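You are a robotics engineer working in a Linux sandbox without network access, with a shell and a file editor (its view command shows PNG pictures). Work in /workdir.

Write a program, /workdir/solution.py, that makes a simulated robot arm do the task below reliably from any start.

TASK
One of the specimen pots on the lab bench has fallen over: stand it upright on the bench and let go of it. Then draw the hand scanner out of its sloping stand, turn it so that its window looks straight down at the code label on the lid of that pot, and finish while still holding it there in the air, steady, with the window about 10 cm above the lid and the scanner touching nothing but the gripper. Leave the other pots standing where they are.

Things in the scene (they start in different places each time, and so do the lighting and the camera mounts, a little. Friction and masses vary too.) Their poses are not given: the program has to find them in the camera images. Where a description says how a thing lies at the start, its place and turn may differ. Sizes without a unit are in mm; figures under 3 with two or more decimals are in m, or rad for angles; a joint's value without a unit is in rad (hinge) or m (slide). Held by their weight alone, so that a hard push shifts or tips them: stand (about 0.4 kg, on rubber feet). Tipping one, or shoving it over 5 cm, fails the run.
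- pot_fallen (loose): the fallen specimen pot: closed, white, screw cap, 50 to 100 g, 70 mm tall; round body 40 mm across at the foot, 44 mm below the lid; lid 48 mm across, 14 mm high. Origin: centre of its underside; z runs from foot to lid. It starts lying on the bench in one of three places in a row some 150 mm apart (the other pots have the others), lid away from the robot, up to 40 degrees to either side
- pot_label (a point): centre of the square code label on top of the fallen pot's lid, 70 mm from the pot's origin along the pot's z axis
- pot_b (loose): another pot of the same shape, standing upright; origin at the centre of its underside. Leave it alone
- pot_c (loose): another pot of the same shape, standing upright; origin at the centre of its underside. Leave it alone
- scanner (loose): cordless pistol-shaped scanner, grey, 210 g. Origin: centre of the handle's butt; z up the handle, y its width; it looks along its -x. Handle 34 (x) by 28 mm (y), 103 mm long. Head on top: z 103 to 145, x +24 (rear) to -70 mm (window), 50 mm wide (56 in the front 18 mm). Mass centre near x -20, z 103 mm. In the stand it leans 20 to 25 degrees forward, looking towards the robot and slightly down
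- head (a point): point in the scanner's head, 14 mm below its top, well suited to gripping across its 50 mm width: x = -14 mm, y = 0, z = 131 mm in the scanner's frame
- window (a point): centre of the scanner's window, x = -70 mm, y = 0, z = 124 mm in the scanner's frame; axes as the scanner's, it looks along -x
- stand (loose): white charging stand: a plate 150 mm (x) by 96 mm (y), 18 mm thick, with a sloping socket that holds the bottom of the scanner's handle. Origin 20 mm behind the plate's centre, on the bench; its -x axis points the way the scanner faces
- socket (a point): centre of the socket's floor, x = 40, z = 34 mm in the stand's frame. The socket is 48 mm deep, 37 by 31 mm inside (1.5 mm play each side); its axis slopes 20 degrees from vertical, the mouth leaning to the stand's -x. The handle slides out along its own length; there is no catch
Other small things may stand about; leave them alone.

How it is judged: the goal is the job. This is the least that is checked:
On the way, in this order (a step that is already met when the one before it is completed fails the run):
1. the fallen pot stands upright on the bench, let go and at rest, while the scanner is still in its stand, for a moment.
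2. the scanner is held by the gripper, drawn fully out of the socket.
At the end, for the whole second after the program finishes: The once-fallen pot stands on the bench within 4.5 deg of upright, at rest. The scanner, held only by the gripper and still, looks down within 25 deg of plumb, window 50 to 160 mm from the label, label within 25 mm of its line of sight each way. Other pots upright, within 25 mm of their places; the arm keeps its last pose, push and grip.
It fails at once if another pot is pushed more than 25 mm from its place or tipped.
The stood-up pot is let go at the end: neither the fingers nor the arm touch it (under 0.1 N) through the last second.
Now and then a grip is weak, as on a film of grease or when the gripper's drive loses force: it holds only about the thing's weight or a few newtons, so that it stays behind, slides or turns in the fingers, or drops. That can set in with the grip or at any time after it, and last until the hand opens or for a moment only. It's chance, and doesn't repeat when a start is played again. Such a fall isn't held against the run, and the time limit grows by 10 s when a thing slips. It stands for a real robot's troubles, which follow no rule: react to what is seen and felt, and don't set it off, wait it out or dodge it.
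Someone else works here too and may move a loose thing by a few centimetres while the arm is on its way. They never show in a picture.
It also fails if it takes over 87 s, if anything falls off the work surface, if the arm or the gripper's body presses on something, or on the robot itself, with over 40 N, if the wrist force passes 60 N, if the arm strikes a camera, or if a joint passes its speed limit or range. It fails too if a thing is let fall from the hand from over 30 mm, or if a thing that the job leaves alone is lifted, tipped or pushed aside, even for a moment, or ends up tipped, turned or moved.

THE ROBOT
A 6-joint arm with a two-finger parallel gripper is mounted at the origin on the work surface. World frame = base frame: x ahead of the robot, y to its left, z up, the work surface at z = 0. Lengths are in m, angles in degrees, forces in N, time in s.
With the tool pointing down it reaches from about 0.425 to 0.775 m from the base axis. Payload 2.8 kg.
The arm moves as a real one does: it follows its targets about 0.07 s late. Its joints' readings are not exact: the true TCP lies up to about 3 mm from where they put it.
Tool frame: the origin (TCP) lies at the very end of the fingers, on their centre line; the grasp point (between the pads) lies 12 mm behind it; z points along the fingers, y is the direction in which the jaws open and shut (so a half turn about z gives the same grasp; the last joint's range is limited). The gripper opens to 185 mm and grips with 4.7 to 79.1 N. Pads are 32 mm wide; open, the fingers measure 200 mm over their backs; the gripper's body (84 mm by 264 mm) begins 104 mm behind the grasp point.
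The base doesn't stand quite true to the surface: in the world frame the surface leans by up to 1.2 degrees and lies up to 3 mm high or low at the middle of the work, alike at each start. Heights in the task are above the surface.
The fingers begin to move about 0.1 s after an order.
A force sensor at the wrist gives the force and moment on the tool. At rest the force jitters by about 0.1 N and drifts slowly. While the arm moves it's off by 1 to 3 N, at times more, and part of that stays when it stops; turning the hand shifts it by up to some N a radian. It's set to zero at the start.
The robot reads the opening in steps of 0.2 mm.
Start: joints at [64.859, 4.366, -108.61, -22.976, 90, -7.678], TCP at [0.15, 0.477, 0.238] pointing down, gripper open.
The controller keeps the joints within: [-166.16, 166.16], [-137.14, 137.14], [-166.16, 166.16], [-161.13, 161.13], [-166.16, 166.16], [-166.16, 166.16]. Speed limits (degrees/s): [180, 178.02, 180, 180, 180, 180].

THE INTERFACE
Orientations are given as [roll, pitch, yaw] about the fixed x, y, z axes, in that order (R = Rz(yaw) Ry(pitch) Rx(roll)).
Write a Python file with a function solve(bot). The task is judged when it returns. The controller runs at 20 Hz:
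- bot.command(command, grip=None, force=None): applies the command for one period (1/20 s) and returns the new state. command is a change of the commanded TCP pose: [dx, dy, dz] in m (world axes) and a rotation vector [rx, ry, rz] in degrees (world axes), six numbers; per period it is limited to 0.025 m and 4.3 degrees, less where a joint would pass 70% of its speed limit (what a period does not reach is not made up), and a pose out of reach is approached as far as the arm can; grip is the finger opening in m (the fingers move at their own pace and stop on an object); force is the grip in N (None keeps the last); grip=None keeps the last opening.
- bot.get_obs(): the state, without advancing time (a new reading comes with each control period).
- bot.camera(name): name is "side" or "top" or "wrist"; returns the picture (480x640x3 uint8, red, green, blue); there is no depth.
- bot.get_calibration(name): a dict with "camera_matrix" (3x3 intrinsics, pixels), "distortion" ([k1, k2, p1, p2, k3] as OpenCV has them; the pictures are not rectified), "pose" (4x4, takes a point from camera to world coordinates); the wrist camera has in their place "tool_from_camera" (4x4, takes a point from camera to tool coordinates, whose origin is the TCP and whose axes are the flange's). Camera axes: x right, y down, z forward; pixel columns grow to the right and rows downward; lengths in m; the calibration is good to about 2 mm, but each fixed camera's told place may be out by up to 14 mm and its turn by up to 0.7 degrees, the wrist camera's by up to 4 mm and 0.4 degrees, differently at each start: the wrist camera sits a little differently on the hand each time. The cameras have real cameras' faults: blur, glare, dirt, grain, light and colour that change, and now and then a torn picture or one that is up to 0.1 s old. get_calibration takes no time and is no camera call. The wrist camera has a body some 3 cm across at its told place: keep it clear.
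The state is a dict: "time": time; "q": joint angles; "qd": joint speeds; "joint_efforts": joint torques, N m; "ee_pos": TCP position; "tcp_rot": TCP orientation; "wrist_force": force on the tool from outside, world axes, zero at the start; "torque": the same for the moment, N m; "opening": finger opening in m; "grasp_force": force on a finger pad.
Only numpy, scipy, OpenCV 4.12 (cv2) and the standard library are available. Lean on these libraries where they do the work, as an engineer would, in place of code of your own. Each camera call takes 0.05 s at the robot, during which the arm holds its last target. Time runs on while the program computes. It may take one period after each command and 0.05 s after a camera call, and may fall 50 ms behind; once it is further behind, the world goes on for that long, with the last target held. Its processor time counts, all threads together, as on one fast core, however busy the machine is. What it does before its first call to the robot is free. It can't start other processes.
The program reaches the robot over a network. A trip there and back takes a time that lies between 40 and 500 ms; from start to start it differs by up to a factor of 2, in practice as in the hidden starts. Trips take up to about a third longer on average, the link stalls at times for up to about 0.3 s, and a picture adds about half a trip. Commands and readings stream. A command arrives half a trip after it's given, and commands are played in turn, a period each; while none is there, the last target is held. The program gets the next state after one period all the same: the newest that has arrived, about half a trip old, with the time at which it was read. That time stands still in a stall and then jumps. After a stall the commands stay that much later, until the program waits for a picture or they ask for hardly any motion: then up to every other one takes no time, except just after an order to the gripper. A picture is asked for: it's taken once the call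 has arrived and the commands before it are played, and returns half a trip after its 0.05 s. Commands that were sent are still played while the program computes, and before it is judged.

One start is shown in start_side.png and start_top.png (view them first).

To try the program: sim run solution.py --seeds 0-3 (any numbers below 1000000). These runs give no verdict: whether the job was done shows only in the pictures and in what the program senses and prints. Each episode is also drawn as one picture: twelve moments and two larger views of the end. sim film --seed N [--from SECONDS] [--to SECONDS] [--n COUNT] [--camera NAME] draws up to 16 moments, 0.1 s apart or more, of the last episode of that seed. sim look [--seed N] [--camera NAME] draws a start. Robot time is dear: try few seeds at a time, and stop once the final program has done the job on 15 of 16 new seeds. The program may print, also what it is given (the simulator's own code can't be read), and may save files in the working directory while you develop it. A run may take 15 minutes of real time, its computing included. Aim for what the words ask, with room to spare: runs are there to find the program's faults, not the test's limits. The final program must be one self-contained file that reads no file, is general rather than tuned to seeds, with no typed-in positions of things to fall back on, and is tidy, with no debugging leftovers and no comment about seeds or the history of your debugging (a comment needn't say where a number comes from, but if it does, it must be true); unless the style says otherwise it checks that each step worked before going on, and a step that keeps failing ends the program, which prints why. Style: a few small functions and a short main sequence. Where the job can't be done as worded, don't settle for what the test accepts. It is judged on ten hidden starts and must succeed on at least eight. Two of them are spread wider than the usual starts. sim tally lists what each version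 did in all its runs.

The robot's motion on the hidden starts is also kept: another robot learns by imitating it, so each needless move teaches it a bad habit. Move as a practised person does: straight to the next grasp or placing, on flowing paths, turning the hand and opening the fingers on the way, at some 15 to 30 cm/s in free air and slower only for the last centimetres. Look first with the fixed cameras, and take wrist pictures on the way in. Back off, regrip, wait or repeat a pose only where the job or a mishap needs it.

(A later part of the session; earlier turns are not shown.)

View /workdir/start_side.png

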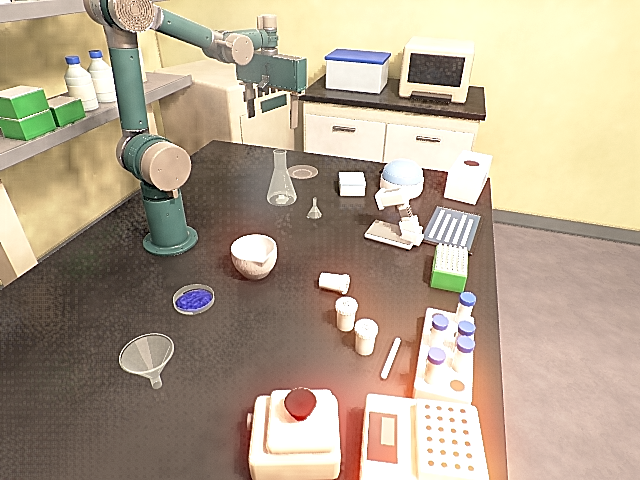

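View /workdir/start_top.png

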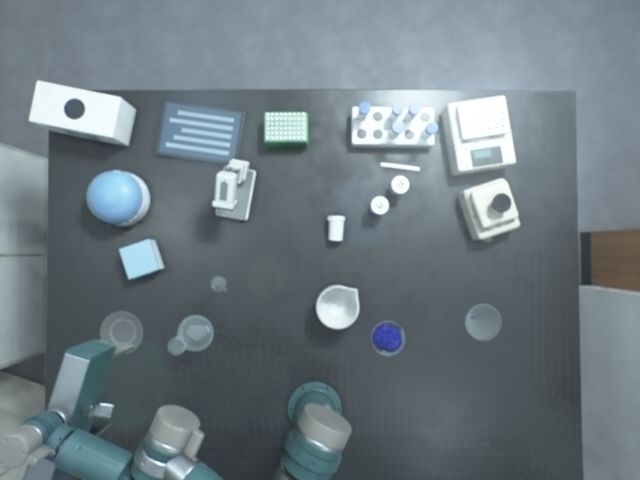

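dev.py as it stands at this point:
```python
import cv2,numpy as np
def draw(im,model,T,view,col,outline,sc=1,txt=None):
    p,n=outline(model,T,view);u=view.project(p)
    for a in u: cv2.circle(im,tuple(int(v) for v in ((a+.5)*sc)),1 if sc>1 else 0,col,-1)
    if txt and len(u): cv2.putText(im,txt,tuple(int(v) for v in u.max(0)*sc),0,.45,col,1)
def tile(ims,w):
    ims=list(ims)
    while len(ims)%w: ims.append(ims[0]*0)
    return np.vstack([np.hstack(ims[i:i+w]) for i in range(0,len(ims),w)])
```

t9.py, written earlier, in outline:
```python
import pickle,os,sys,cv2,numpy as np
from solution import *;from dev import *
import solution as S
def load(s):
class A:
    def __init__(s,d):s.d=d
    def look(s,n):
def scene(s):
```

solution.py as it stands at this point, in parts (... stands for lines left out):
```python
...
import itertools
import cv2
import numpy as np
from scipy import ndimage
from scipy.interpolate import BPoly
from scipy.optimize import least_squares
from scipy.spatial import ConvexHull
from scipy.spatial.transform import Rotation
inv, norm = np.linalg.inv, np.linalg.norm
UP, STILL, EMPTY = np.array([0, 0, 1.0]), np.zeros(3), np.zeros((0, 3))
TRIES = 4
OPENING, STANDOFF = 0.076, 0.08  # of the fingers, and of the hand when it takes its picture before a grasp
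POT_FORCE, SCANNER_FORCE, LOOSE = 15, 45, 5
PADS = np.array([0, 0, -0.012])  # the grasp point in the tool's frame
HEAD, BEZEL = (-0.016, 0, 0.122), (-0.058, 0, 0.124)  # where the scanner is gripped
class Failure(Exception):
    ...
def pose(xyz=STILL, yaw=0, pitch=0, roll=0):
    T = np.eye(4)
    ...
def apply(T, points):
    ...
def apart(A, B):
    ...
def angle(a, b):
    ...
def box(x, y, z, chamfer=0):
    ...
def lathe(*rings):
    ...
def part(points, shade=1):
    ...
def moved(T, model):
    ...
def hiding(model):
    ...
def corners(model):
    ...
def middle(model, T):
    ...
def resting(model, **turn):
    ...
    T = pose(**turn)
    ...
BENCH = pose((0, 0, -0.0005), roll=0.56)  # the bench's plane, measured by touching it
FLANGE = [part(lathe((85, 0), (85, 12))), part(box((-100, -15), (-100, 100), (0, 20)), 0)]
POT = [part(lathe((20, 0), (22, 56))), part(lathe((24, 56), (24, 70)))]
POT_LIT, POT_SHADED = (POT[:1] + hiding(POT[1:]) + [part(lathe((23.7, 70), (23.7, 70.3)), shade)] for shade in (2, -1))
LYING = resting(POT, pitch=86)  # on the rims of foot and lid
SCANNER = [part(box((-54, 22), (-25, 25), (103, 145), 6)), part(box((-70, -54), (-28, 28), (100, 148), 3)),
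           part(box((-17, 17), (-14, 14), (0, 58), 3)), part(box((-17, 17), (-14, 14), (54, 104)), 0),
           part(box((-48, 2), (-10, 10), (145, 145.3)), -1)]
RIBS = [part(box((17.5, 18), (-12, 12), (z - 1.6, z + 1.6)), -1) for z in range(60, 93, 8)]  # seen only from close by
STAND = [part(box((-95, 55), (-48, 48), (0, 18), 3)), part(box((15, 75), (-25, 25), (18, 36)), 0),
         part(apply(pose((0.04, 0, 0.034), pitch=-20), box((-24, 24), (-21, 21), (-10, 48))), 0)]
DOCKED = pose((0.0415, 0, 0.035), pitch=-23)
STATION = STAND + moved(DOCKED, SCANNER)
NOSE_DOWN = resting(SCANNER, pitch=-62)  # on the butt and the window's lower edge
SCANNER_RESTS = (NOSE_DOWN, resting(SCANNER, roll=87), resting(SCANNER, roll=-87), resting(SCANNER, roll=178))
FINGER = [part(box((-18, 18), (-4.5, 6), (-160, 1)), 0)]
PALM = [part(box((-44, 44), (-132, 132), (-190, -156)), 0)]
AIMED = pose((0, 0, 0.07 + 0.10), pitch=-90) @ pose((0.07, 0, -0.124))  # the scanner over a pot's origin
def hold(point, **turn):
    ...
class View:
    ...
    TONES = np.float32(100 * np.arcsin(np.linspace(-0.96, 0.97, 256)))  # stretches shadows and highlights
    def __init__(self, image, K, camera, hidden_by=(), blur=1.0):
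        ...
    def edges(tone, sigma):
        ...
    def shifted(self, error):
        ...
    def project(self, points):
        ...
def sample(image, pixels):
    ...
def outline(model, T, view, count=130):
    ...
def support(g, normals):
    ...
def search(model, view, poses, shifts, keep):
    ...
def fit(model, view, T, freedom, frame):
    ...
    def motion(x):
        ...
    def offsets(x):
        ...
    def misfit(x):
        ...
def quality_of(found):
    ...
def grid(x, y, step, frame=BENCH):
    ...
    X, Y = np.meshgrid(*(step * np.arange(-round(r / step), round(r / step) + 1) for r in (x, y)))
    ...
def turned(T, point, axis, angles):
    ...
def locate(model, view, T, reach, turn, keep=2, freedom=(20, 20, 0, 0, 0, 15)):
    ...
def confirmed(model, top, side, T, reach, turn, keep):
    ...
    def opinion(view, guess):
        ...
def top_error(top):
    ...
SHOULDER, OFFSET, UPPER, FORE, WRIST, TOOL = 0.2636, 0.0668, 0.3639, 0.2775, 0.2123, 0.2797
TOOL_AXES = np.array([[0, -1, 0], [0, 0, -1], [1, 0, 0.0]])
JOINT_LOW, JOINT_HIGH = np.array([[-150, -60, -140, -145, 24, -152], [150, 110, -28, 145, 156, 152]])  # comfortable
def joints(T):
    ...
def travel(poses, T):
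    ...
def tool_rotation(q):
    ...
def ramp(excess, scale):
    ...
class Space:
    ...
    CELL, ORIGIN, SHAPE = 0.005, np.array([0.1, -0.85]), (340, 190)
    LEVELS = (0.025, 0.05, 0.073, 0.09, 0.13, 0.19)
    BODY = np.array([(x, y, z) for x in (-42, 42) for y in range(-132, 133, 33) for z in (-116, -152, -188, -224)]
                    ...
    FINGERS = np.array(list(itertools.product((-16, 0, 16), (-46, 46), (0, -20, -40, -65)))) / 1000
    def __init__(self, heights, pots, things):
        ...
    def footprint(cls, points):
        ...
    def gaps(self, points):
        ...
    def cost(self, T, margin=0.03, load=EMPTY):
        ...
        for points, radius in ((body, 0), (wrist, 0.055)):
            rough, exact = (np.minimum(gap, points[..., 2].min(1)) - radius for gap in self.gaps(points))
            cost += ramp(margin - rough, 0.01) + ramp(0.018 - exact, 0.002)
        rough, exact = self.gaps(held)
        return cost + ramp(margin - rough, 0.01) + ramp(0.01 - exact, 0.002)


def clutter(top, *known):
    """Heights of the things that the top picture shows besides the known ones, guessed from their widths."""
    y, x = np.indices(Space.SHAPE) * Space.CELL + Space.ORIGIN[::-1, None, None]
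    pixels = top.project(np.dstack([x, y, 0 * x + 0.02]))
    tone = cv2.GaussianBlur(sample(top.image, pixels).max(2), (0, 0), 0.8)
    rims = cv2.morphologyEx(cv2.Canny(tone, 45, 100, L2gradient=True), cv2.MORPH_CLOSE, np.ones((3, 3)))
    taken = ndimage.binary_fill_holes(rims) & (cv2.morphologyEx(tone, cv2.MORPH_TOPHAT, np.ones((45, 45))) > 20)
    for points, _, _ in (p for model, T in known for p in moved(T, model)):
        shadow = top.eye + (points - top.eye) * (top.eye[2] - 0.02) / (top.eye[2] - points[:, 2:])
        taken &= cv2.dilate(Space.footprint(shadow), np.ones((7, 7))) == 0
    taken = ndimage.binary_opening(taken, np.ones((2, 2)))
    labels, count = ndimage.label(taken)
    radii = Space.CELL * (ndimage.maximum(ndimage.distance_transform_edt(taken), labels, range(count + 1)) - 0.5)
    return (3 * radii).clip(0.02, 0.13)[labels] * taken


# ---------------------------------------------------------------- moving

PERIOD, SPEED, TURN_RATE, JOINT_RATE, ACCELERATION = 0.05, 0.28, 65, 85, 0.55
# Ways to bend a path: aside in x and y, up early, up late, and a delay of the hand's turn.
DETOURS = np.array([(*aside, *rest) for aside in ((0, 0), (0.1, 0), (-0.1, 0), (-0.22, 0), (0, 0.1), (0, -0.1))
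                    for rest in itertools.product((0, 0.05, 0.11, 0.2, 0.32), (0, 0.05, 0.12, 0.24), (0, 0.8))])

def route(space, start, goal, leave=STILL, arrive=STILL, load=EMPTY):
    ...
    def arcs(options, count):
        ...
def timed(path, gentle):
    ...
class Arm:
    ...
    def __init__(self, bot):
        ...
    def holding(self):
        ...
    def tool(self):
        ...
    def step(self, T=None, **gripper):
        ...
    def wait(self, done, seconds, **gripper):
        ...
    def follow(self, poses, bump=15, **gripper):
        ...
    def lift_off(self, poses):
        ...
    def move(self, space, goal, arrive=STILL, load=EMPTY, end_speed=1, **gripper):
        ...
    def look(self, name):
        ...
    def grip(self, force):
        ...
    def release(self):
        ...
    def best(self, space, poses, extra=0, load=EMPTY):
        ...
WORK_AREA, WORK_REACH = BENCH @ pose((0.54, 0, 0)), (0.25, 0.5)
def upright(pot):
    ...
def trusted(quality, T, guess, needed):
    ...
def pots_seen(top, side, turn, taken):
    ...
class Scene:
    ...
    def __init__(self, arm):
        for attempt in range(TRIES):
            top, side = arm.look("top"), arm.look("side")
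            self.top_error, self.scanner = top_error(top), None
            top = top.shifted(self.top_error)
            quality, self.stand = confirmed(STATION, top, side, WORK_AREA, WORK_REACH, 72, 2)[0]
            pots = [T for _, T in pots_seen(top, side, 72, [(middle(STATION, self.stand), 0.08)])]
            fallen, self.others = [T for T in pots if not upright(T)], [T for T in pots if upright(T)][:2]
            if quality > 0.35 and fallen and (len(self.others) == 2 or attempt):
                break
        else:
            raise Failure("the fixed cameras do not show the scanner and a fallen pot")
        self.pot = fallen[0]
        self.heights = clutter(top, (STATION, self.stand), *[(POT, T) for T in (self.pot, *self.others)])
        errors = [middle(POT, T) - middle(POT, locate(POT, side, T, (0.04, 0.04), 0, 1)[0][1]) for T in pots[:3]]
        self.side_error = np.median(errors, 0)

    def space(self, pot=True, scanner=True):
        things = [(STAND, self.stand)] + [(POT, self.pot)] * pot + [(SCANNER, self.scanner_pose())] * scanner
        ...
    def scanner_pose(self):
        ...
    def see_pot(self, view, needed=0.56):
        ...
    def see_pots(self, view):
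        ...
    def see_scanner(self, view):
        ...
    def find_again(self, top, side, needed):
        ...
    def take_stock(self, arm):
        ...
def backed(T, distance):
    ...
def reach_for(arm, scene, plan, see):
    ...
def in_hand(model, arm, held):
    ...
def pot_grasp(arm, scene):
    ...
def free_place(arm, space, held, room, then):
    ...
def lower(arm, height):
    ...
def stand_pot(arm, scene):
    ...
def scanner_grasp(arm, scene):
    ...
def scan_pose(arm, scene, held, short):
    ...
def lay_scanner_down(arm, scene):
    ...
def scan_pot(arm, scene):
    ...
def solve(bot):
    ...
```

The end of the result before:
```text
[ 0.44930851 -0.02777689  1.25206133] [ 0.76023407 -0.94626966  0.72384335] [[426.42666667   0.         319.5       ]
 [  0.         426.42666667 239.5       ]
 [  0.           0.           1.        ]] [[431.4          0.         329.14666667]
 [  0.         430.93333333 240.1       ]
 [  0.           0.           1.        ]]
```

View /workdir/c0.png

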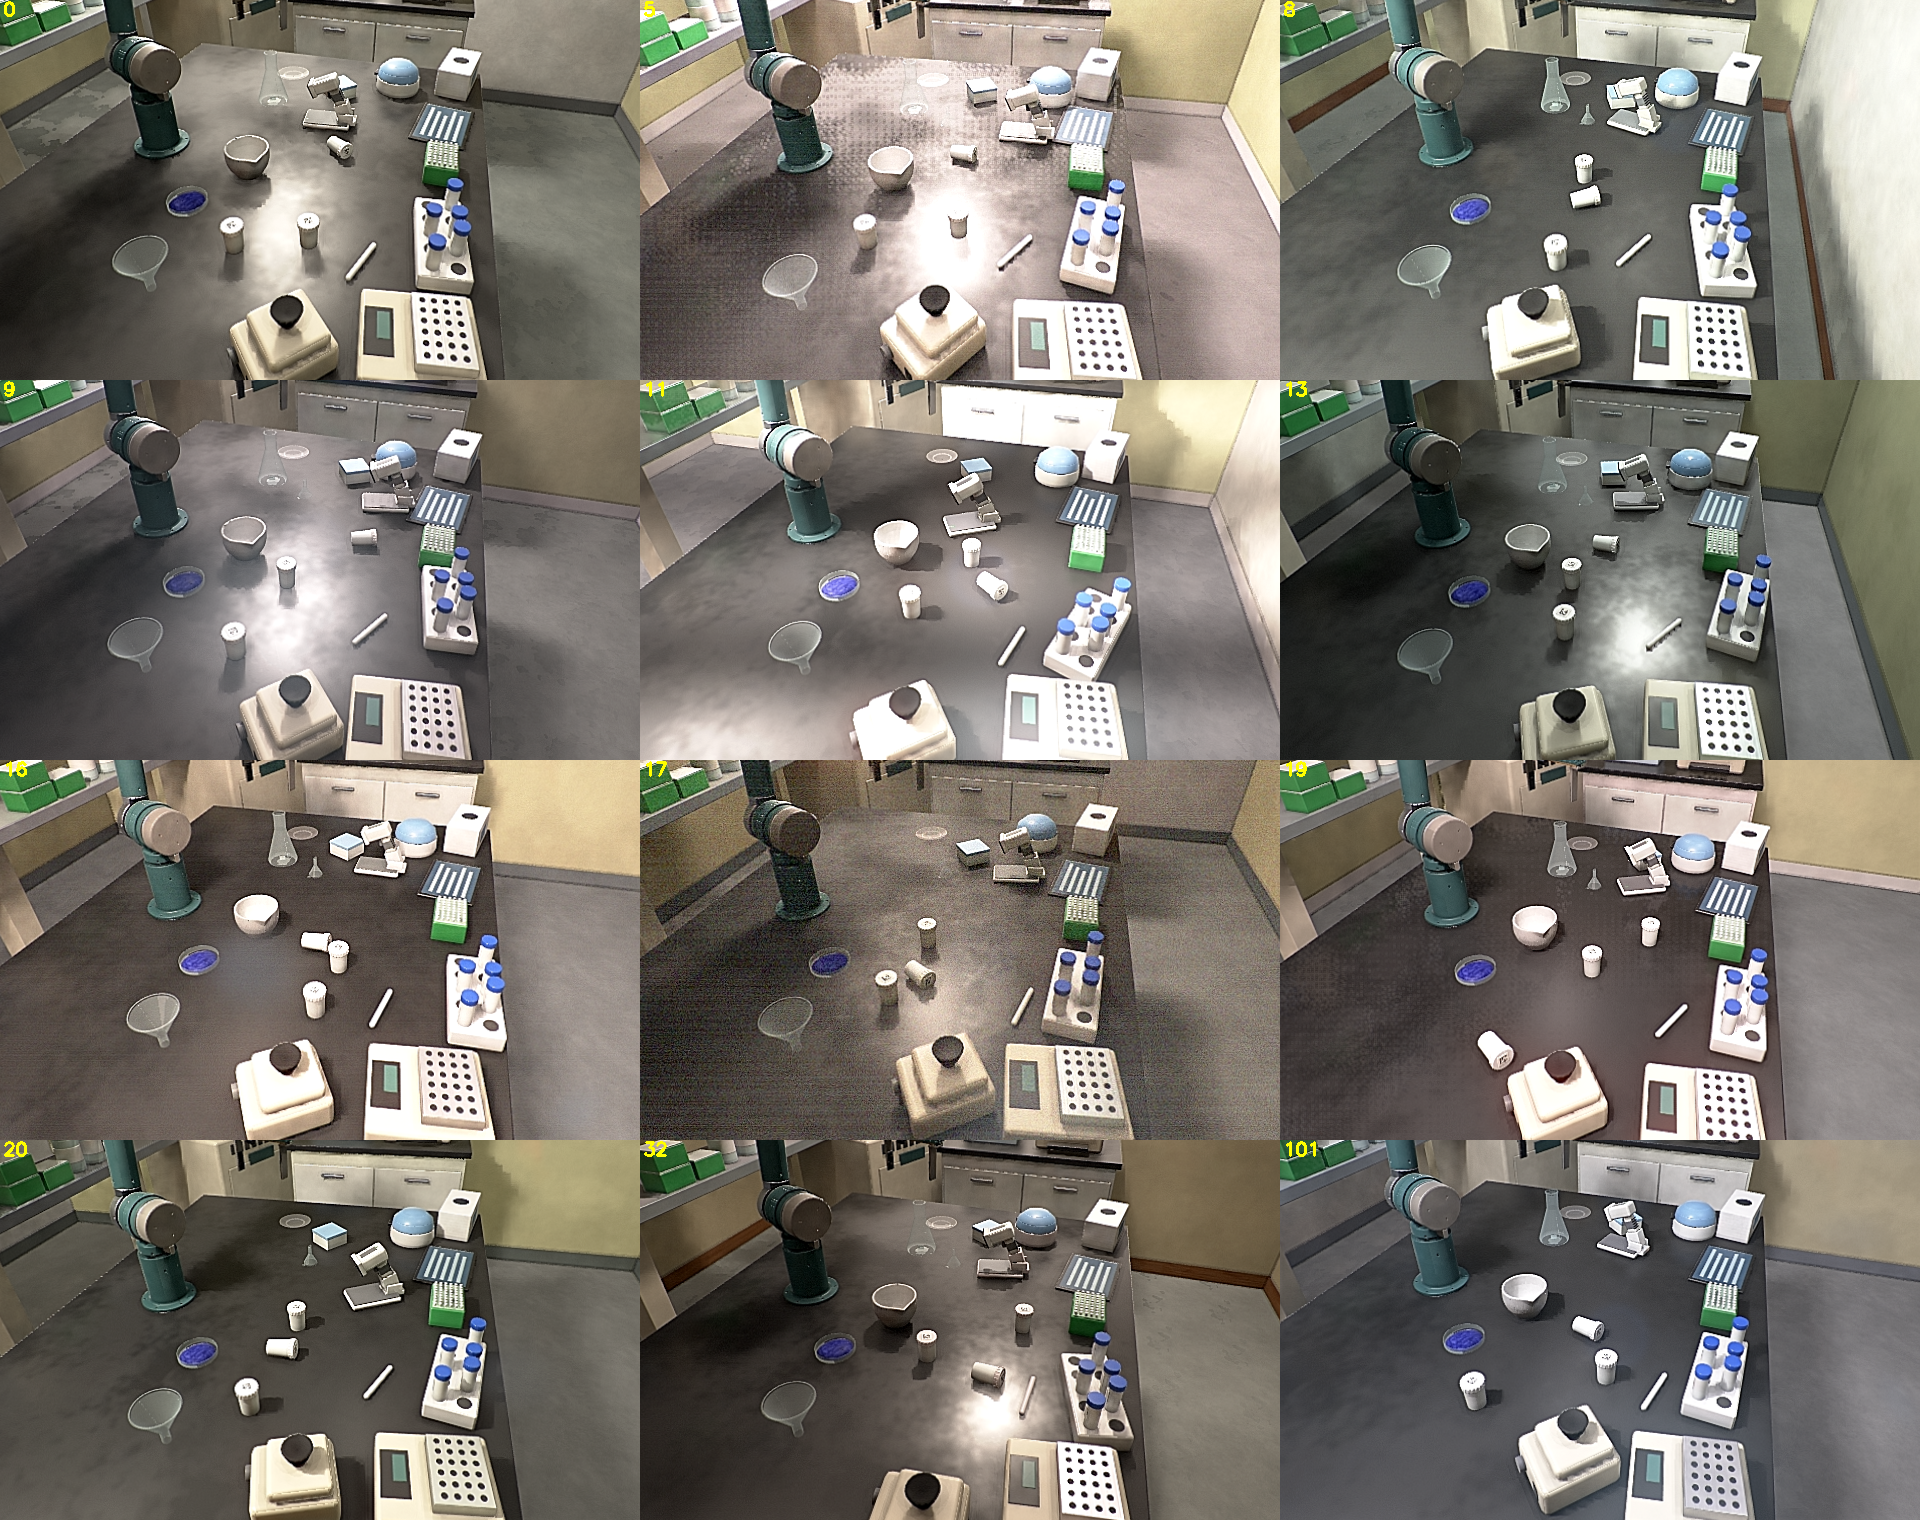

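```bash
cd /workdir && cat > t11.py <<'E'
import pickle,sys,time
from solution import *;from dev import *
from t9 import overlay
D=pickle.load(open('d/all.pkl','rb'))
def silhouettes(view,sig=1.0,k=3.0,minlen=14):
    tone=cv2.GaussianBlur(cv2.LUT(view.image,View.TONES),(0,0),sig)
    gx,gy=(cv2.Sobel(tone,cv2.CV_32F,dx,1-dx) for dx in (1,0))
    size=cv2.magnitude(gx,gy).max(2)
    base=cv2.medianBlur(np.clip(size*2,0,255).astype(np.uint8),51)/2
    base=np.clip(base,4,16)[...,None]
    e=cv2.Canny(*((g*100/base).astype(np.int16) for g in (gx,gy)),100*k*.7,100*k*1.3,L2gradient=True)
    m=np.zeros_like(e)
    cs,_=cv2.findContours(cv2.morphologyEx(e,cv2.MORPH_CLOSE,np.ones((3,3))),cv2.RETR_LIST,cv2.CHAIN_APPROX_NONE)
    for c in cs:
        r=cv2.minEnclosingCircle(c)[1]
        if 5<r<45:cv2.fillConvexPoly(m,cv2.convexHull(c),255)
        elif r>=45:cv2.drawContours(m,[c],-1,255,1)
    return m,e,base
if __name__=='__main__':
  for j,name in ((1,'c0'),(2,'c1')):
    ims=[]
    for s in (0,5,8,9,11,13,16,17,20,30,32,102):
        v=D[s][j];m,e,b=silhouettes(v);o=v.image[:,:,::-1].copy();o[m>0]=o[m>0]//2+np.uint8([0,0,100]);o[e>0]=(0,255,255);o=o[80:440].copy();cv2.putText(o,str(s)+' %.1f'%np.median(b),(3,15),0,.6,(0,255,0),2);ims.append(o)
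    cv2.imwrite(name+'.png',tile(ims,3))
E
python3 t11.py
```

View /workdir/c0.png

View /workdir/c1.png

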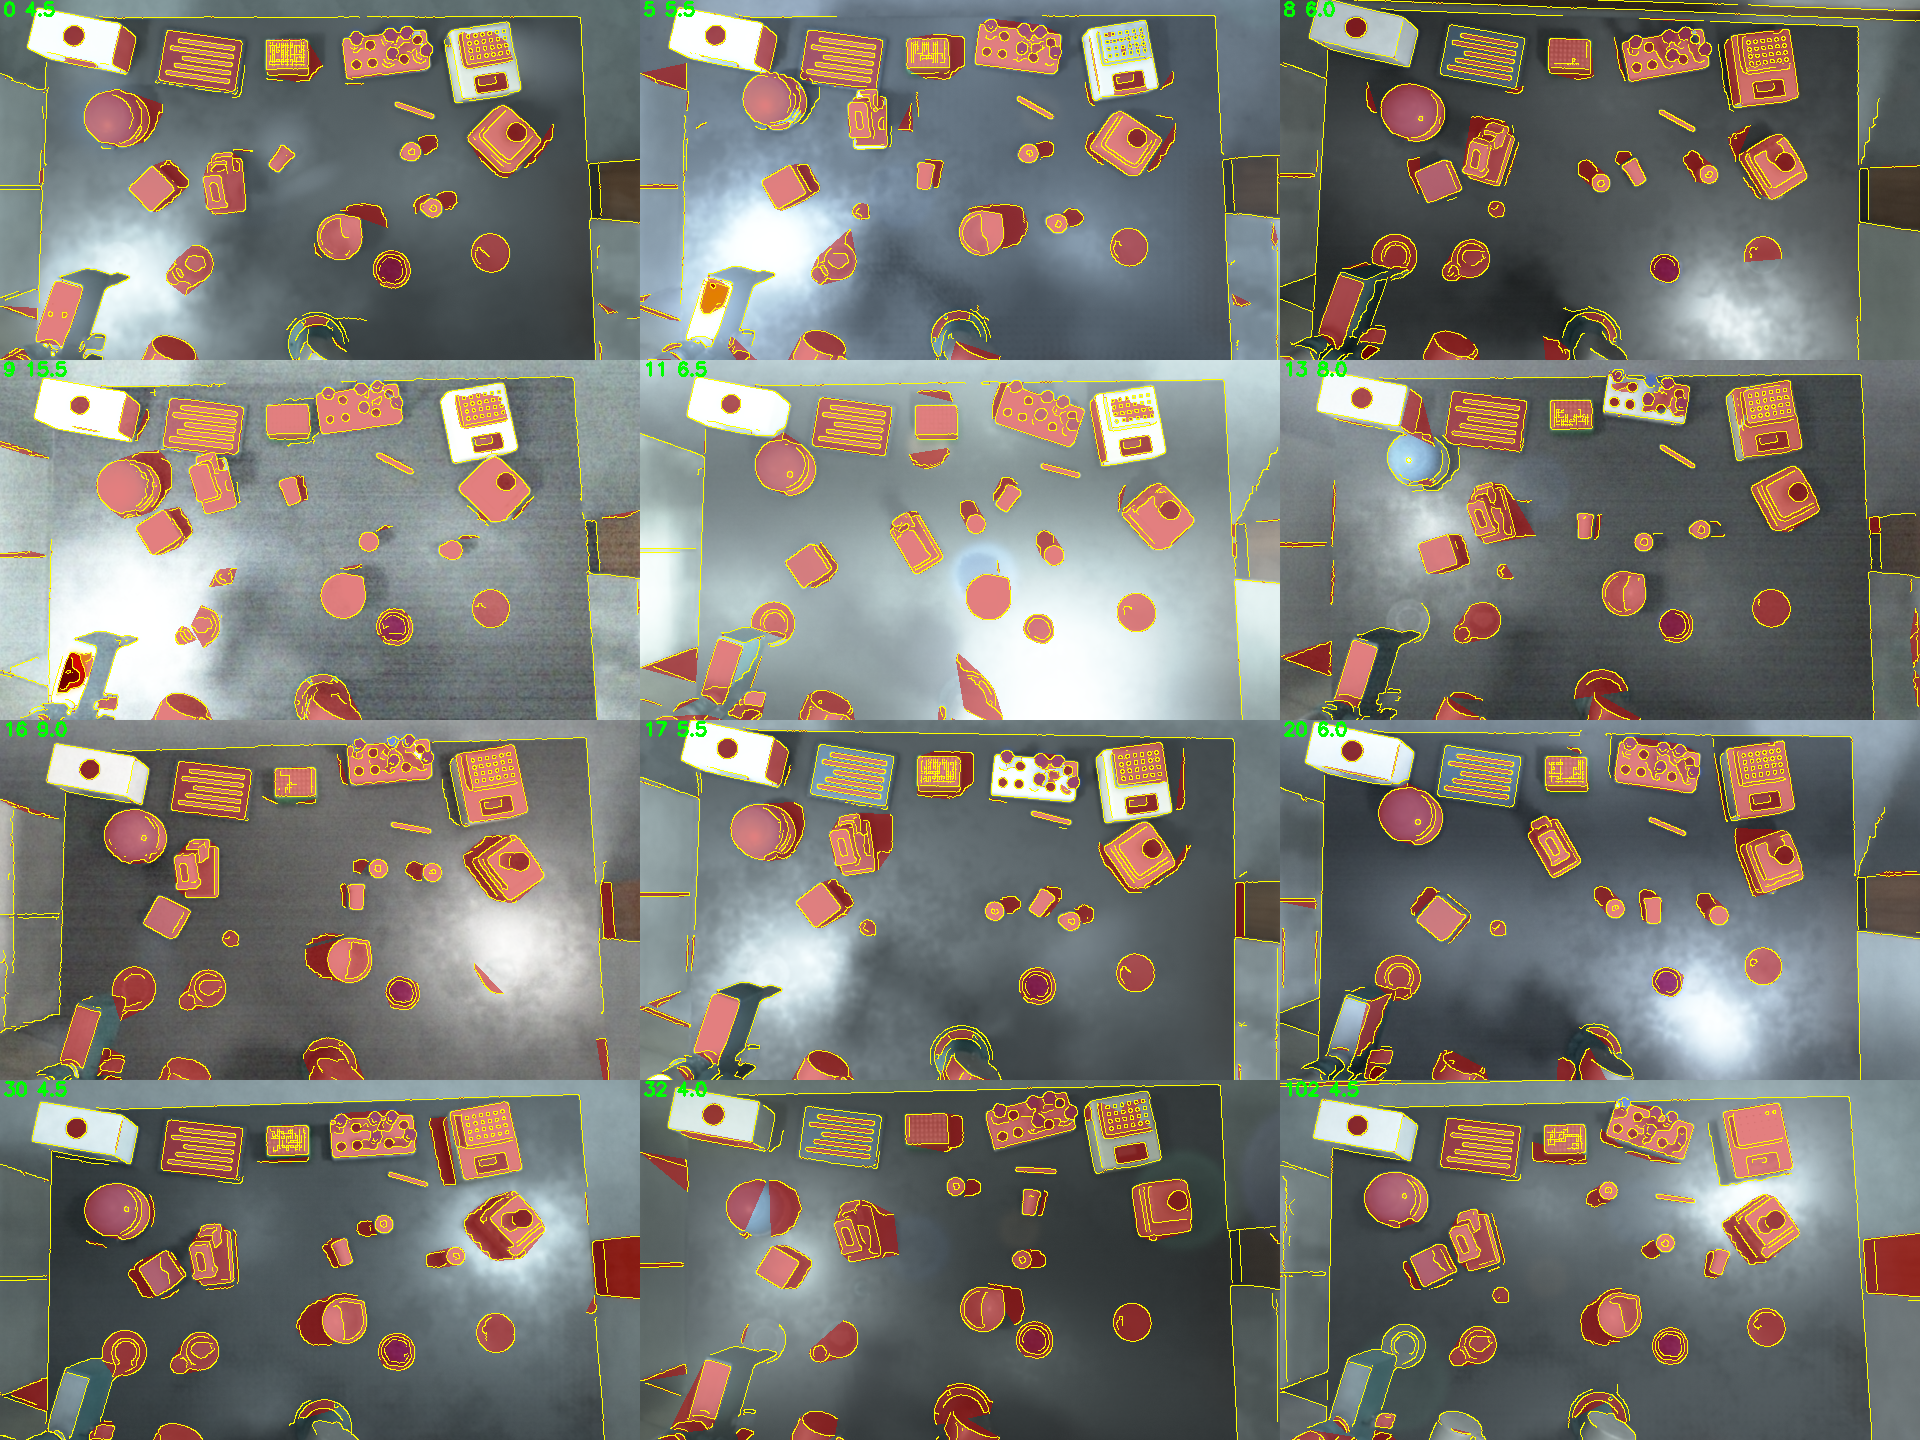

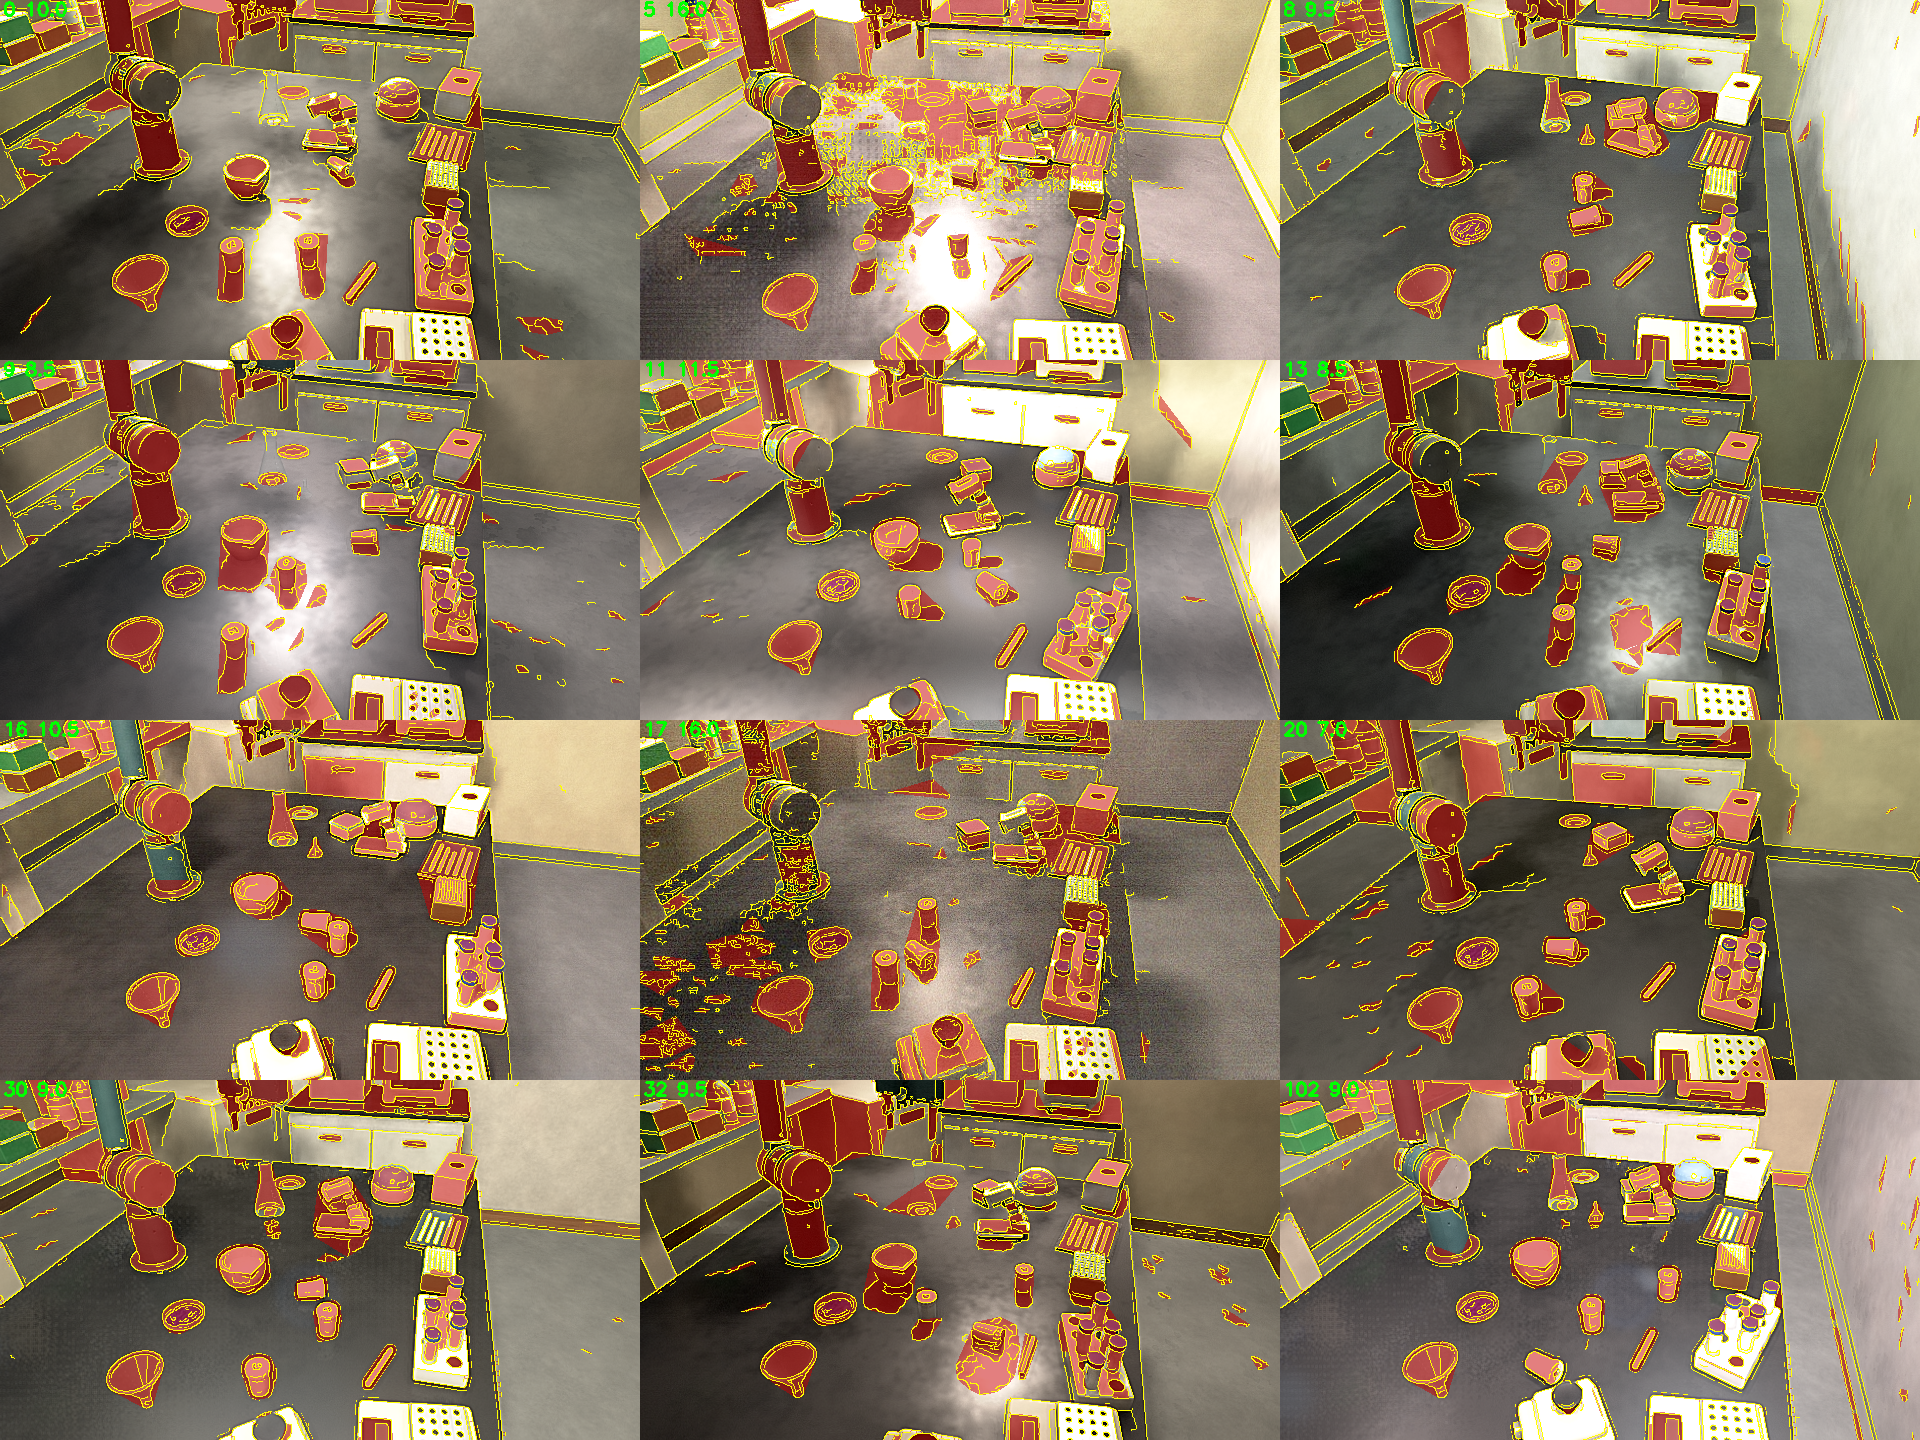

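```bash
cd /workdir && cp solution.py sol_v75.py && python3 - <<'E'
s=open('solution.py').read()
a=s.index('def clutter(');b=s.index('# ---------------------------------------------------------------- moving')
s=s[:a]+'''def silhouettes(view, known):
    """Masks of the things in a picture, even glass ones, but for the known (model, pose) and shadows; and of glare."""
    tone = cv2.GaussianBlur(cv2.LUT(view.image, View.TONES), (0, 0), 1)
    gx, gy = (cv2.Sobel(tone, cv2.CV_32F, dx, 1 - dx) for dx in (1, 0))
    grain = cv2.medianBlur(cv2.convertScaleAbs(cv2.magnitude(gx, gy)).max(2), 51).clip(4, 16)[..., None]
    rims = cv2.Canny(*((100 * g / grain).astype(np.int16) for g in (gx, gy)), 210, 390, L2gradient=True)
    rims = cv2.morphologyEx(rims, cv2.MORPH_CLOSE, np.ones((3, 3)))
    things = np.zeros_like(rims)
    for rim in cv2.findContours(rims, cv2.RETR_LIST, cv2.CHAIN_APPROX_SIMPLE)[0]:
        radius = cv2.minEnclosingCircle(rim)[1]
        if 5 < radius < 70:
            cv2.fillPoly(things, [cv2.convexHull(rim) if radius < 45 else rim], 1)
    light = cv2.GaussianBlur(view.image.max(2), (0, 0), 1)
    bench = cv2.inpaint(cv2.resize(light, None, fx=0.125, fy=0.125, interpolation=cv2.INTER_AREA),
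                        cv2.dilate(things, np.ones((11, 11)))[4::8, 4::8], 2, cv2.INPAINT_TELEA)
    bench = cv2.resize(bench, None, fx=8, fy=8).astype(np.float32)
    things &= light > 0.97 * bench
    for points, _, _ in (p for model, T in known for p in moved(T, model)):
        hull = cv2.convexHull(view.project(points).round().astype(np.int32))
        cv2.polylines(cv2.fillConvexPoly(things, hull, 0), [hull], True, 0, 10)
    return cv2.morphologyEx(things, cv2.MORPH_OPEN, np.ones((3, 3))), np.uint8(bench > np.median(bench) + 40)


def clutter(top, side, *known):
    """Heights of unknown things: guessed from their widths or, where glare blinds the top camera, from the side."""
    y, x = np.indices(Space.SHAPE) * Space.CELL + Space.ORIGIN[::-1, None, None]

    def shows(view, mask, z):
        return sample(mask, view.project(np.dstack([x, y, 0 * x + z]))) > 0

    (from_top, glare), (from_side, _) = silhouettes(top, known), silhouettes(side, known)
    taken = ndimage.binary_fill_holes(shows(top, from_top, 0.02))
    labels, count = ndimage.label(taken)
    radii = Space.CELL * (ndimage.maximum(ndimage.distance_transform_edt(taken), labels, range(count + 1)) - 0.5)
    heights = (3 * radii).clip(0.02, 0.13)[labels] * taken
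    for z in Space.LEVELS[:4]:
        heights = np.maximum(heights, z * (shows(top, glare | from_top, z) & shows(side, from_side, z)))
    return heights


'''+s[b:]
s=s.replace('''        self.heights = clutter(top, (STATION, self.stand), *[(POT, T) for T in (self.pot, *self.others)])
''','')
s=s.replace('''        self.side_error = np.median(errors, 0)
''','''        self.side_error = np.median(errors, 0)
        known = [(STATION, self.stand)] + [(POT, T) for T in (self.pot, *self.others)]
        self.heights = clutter(top, side.shifted(self.side_error), known)
''').replace("def clutter(top, side, *known)","def clutter(top, side, known)")
open('solution.py','w').write(s)
E
cat > t12.py <<'E'
import pickle,sys,time
from solution import *;from dev import *
D=pickle.load(open('d/all.pkl','rb'));cv2.setNumThreads(1)
def overlay(H,top):
    y, x = np.indices(Space.SHAPE) * Space.CELL + Space.ORIGIN[::-1, None, None]
    im=sample(top.image,top.project(np.dstack([x,y,0*x+.02])))[:,:,::-1]
    f=lambda a:np.ascontiguousarray(a.swapaxes(0,1)[::-1,::-1][30:,40:-40])
    im=cv2.resize(f(im),None,fx=1.8,fy=1.8);H=cv2.resize(f(H),None,fx=1.8,fy=1.8,interpolation=0)
    for lo,hi,c in((0,.026,(255,0,0)),(.026,.06,(0,255,0)),(.06,.08,(0,255,255)),(.08,.1,(0,128,255)),(.1,1,(0,0,255))):
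        m=(H>lo)&(H<=hi);im[m]=im[m]*.6+np.array(c)*.4
    return im
ims=[];ts=[]
for s,(sc,top,side) in D.items():
    t=time.time();H=clutter(top,side,[(STATION, sc.stand)] + [(POT, T) for T in (sc.pot, *sc.others)]);ts.append(time.time()-t)
    o=overlay(H,top);cv2.putText(o,str(s),(3,15),0,.6,(0,255,255),2);ims.append(o)
print(np.mean(ts));cv2.imwrite('c0.png',tile(ims[:20],4));cv2.imwrite('c1.png',tile(ims[20:],4))
E
python3 t12.py
```

View /workdir/c0.png

View /workdir/c1.png

```text
0.13380314142276079
```

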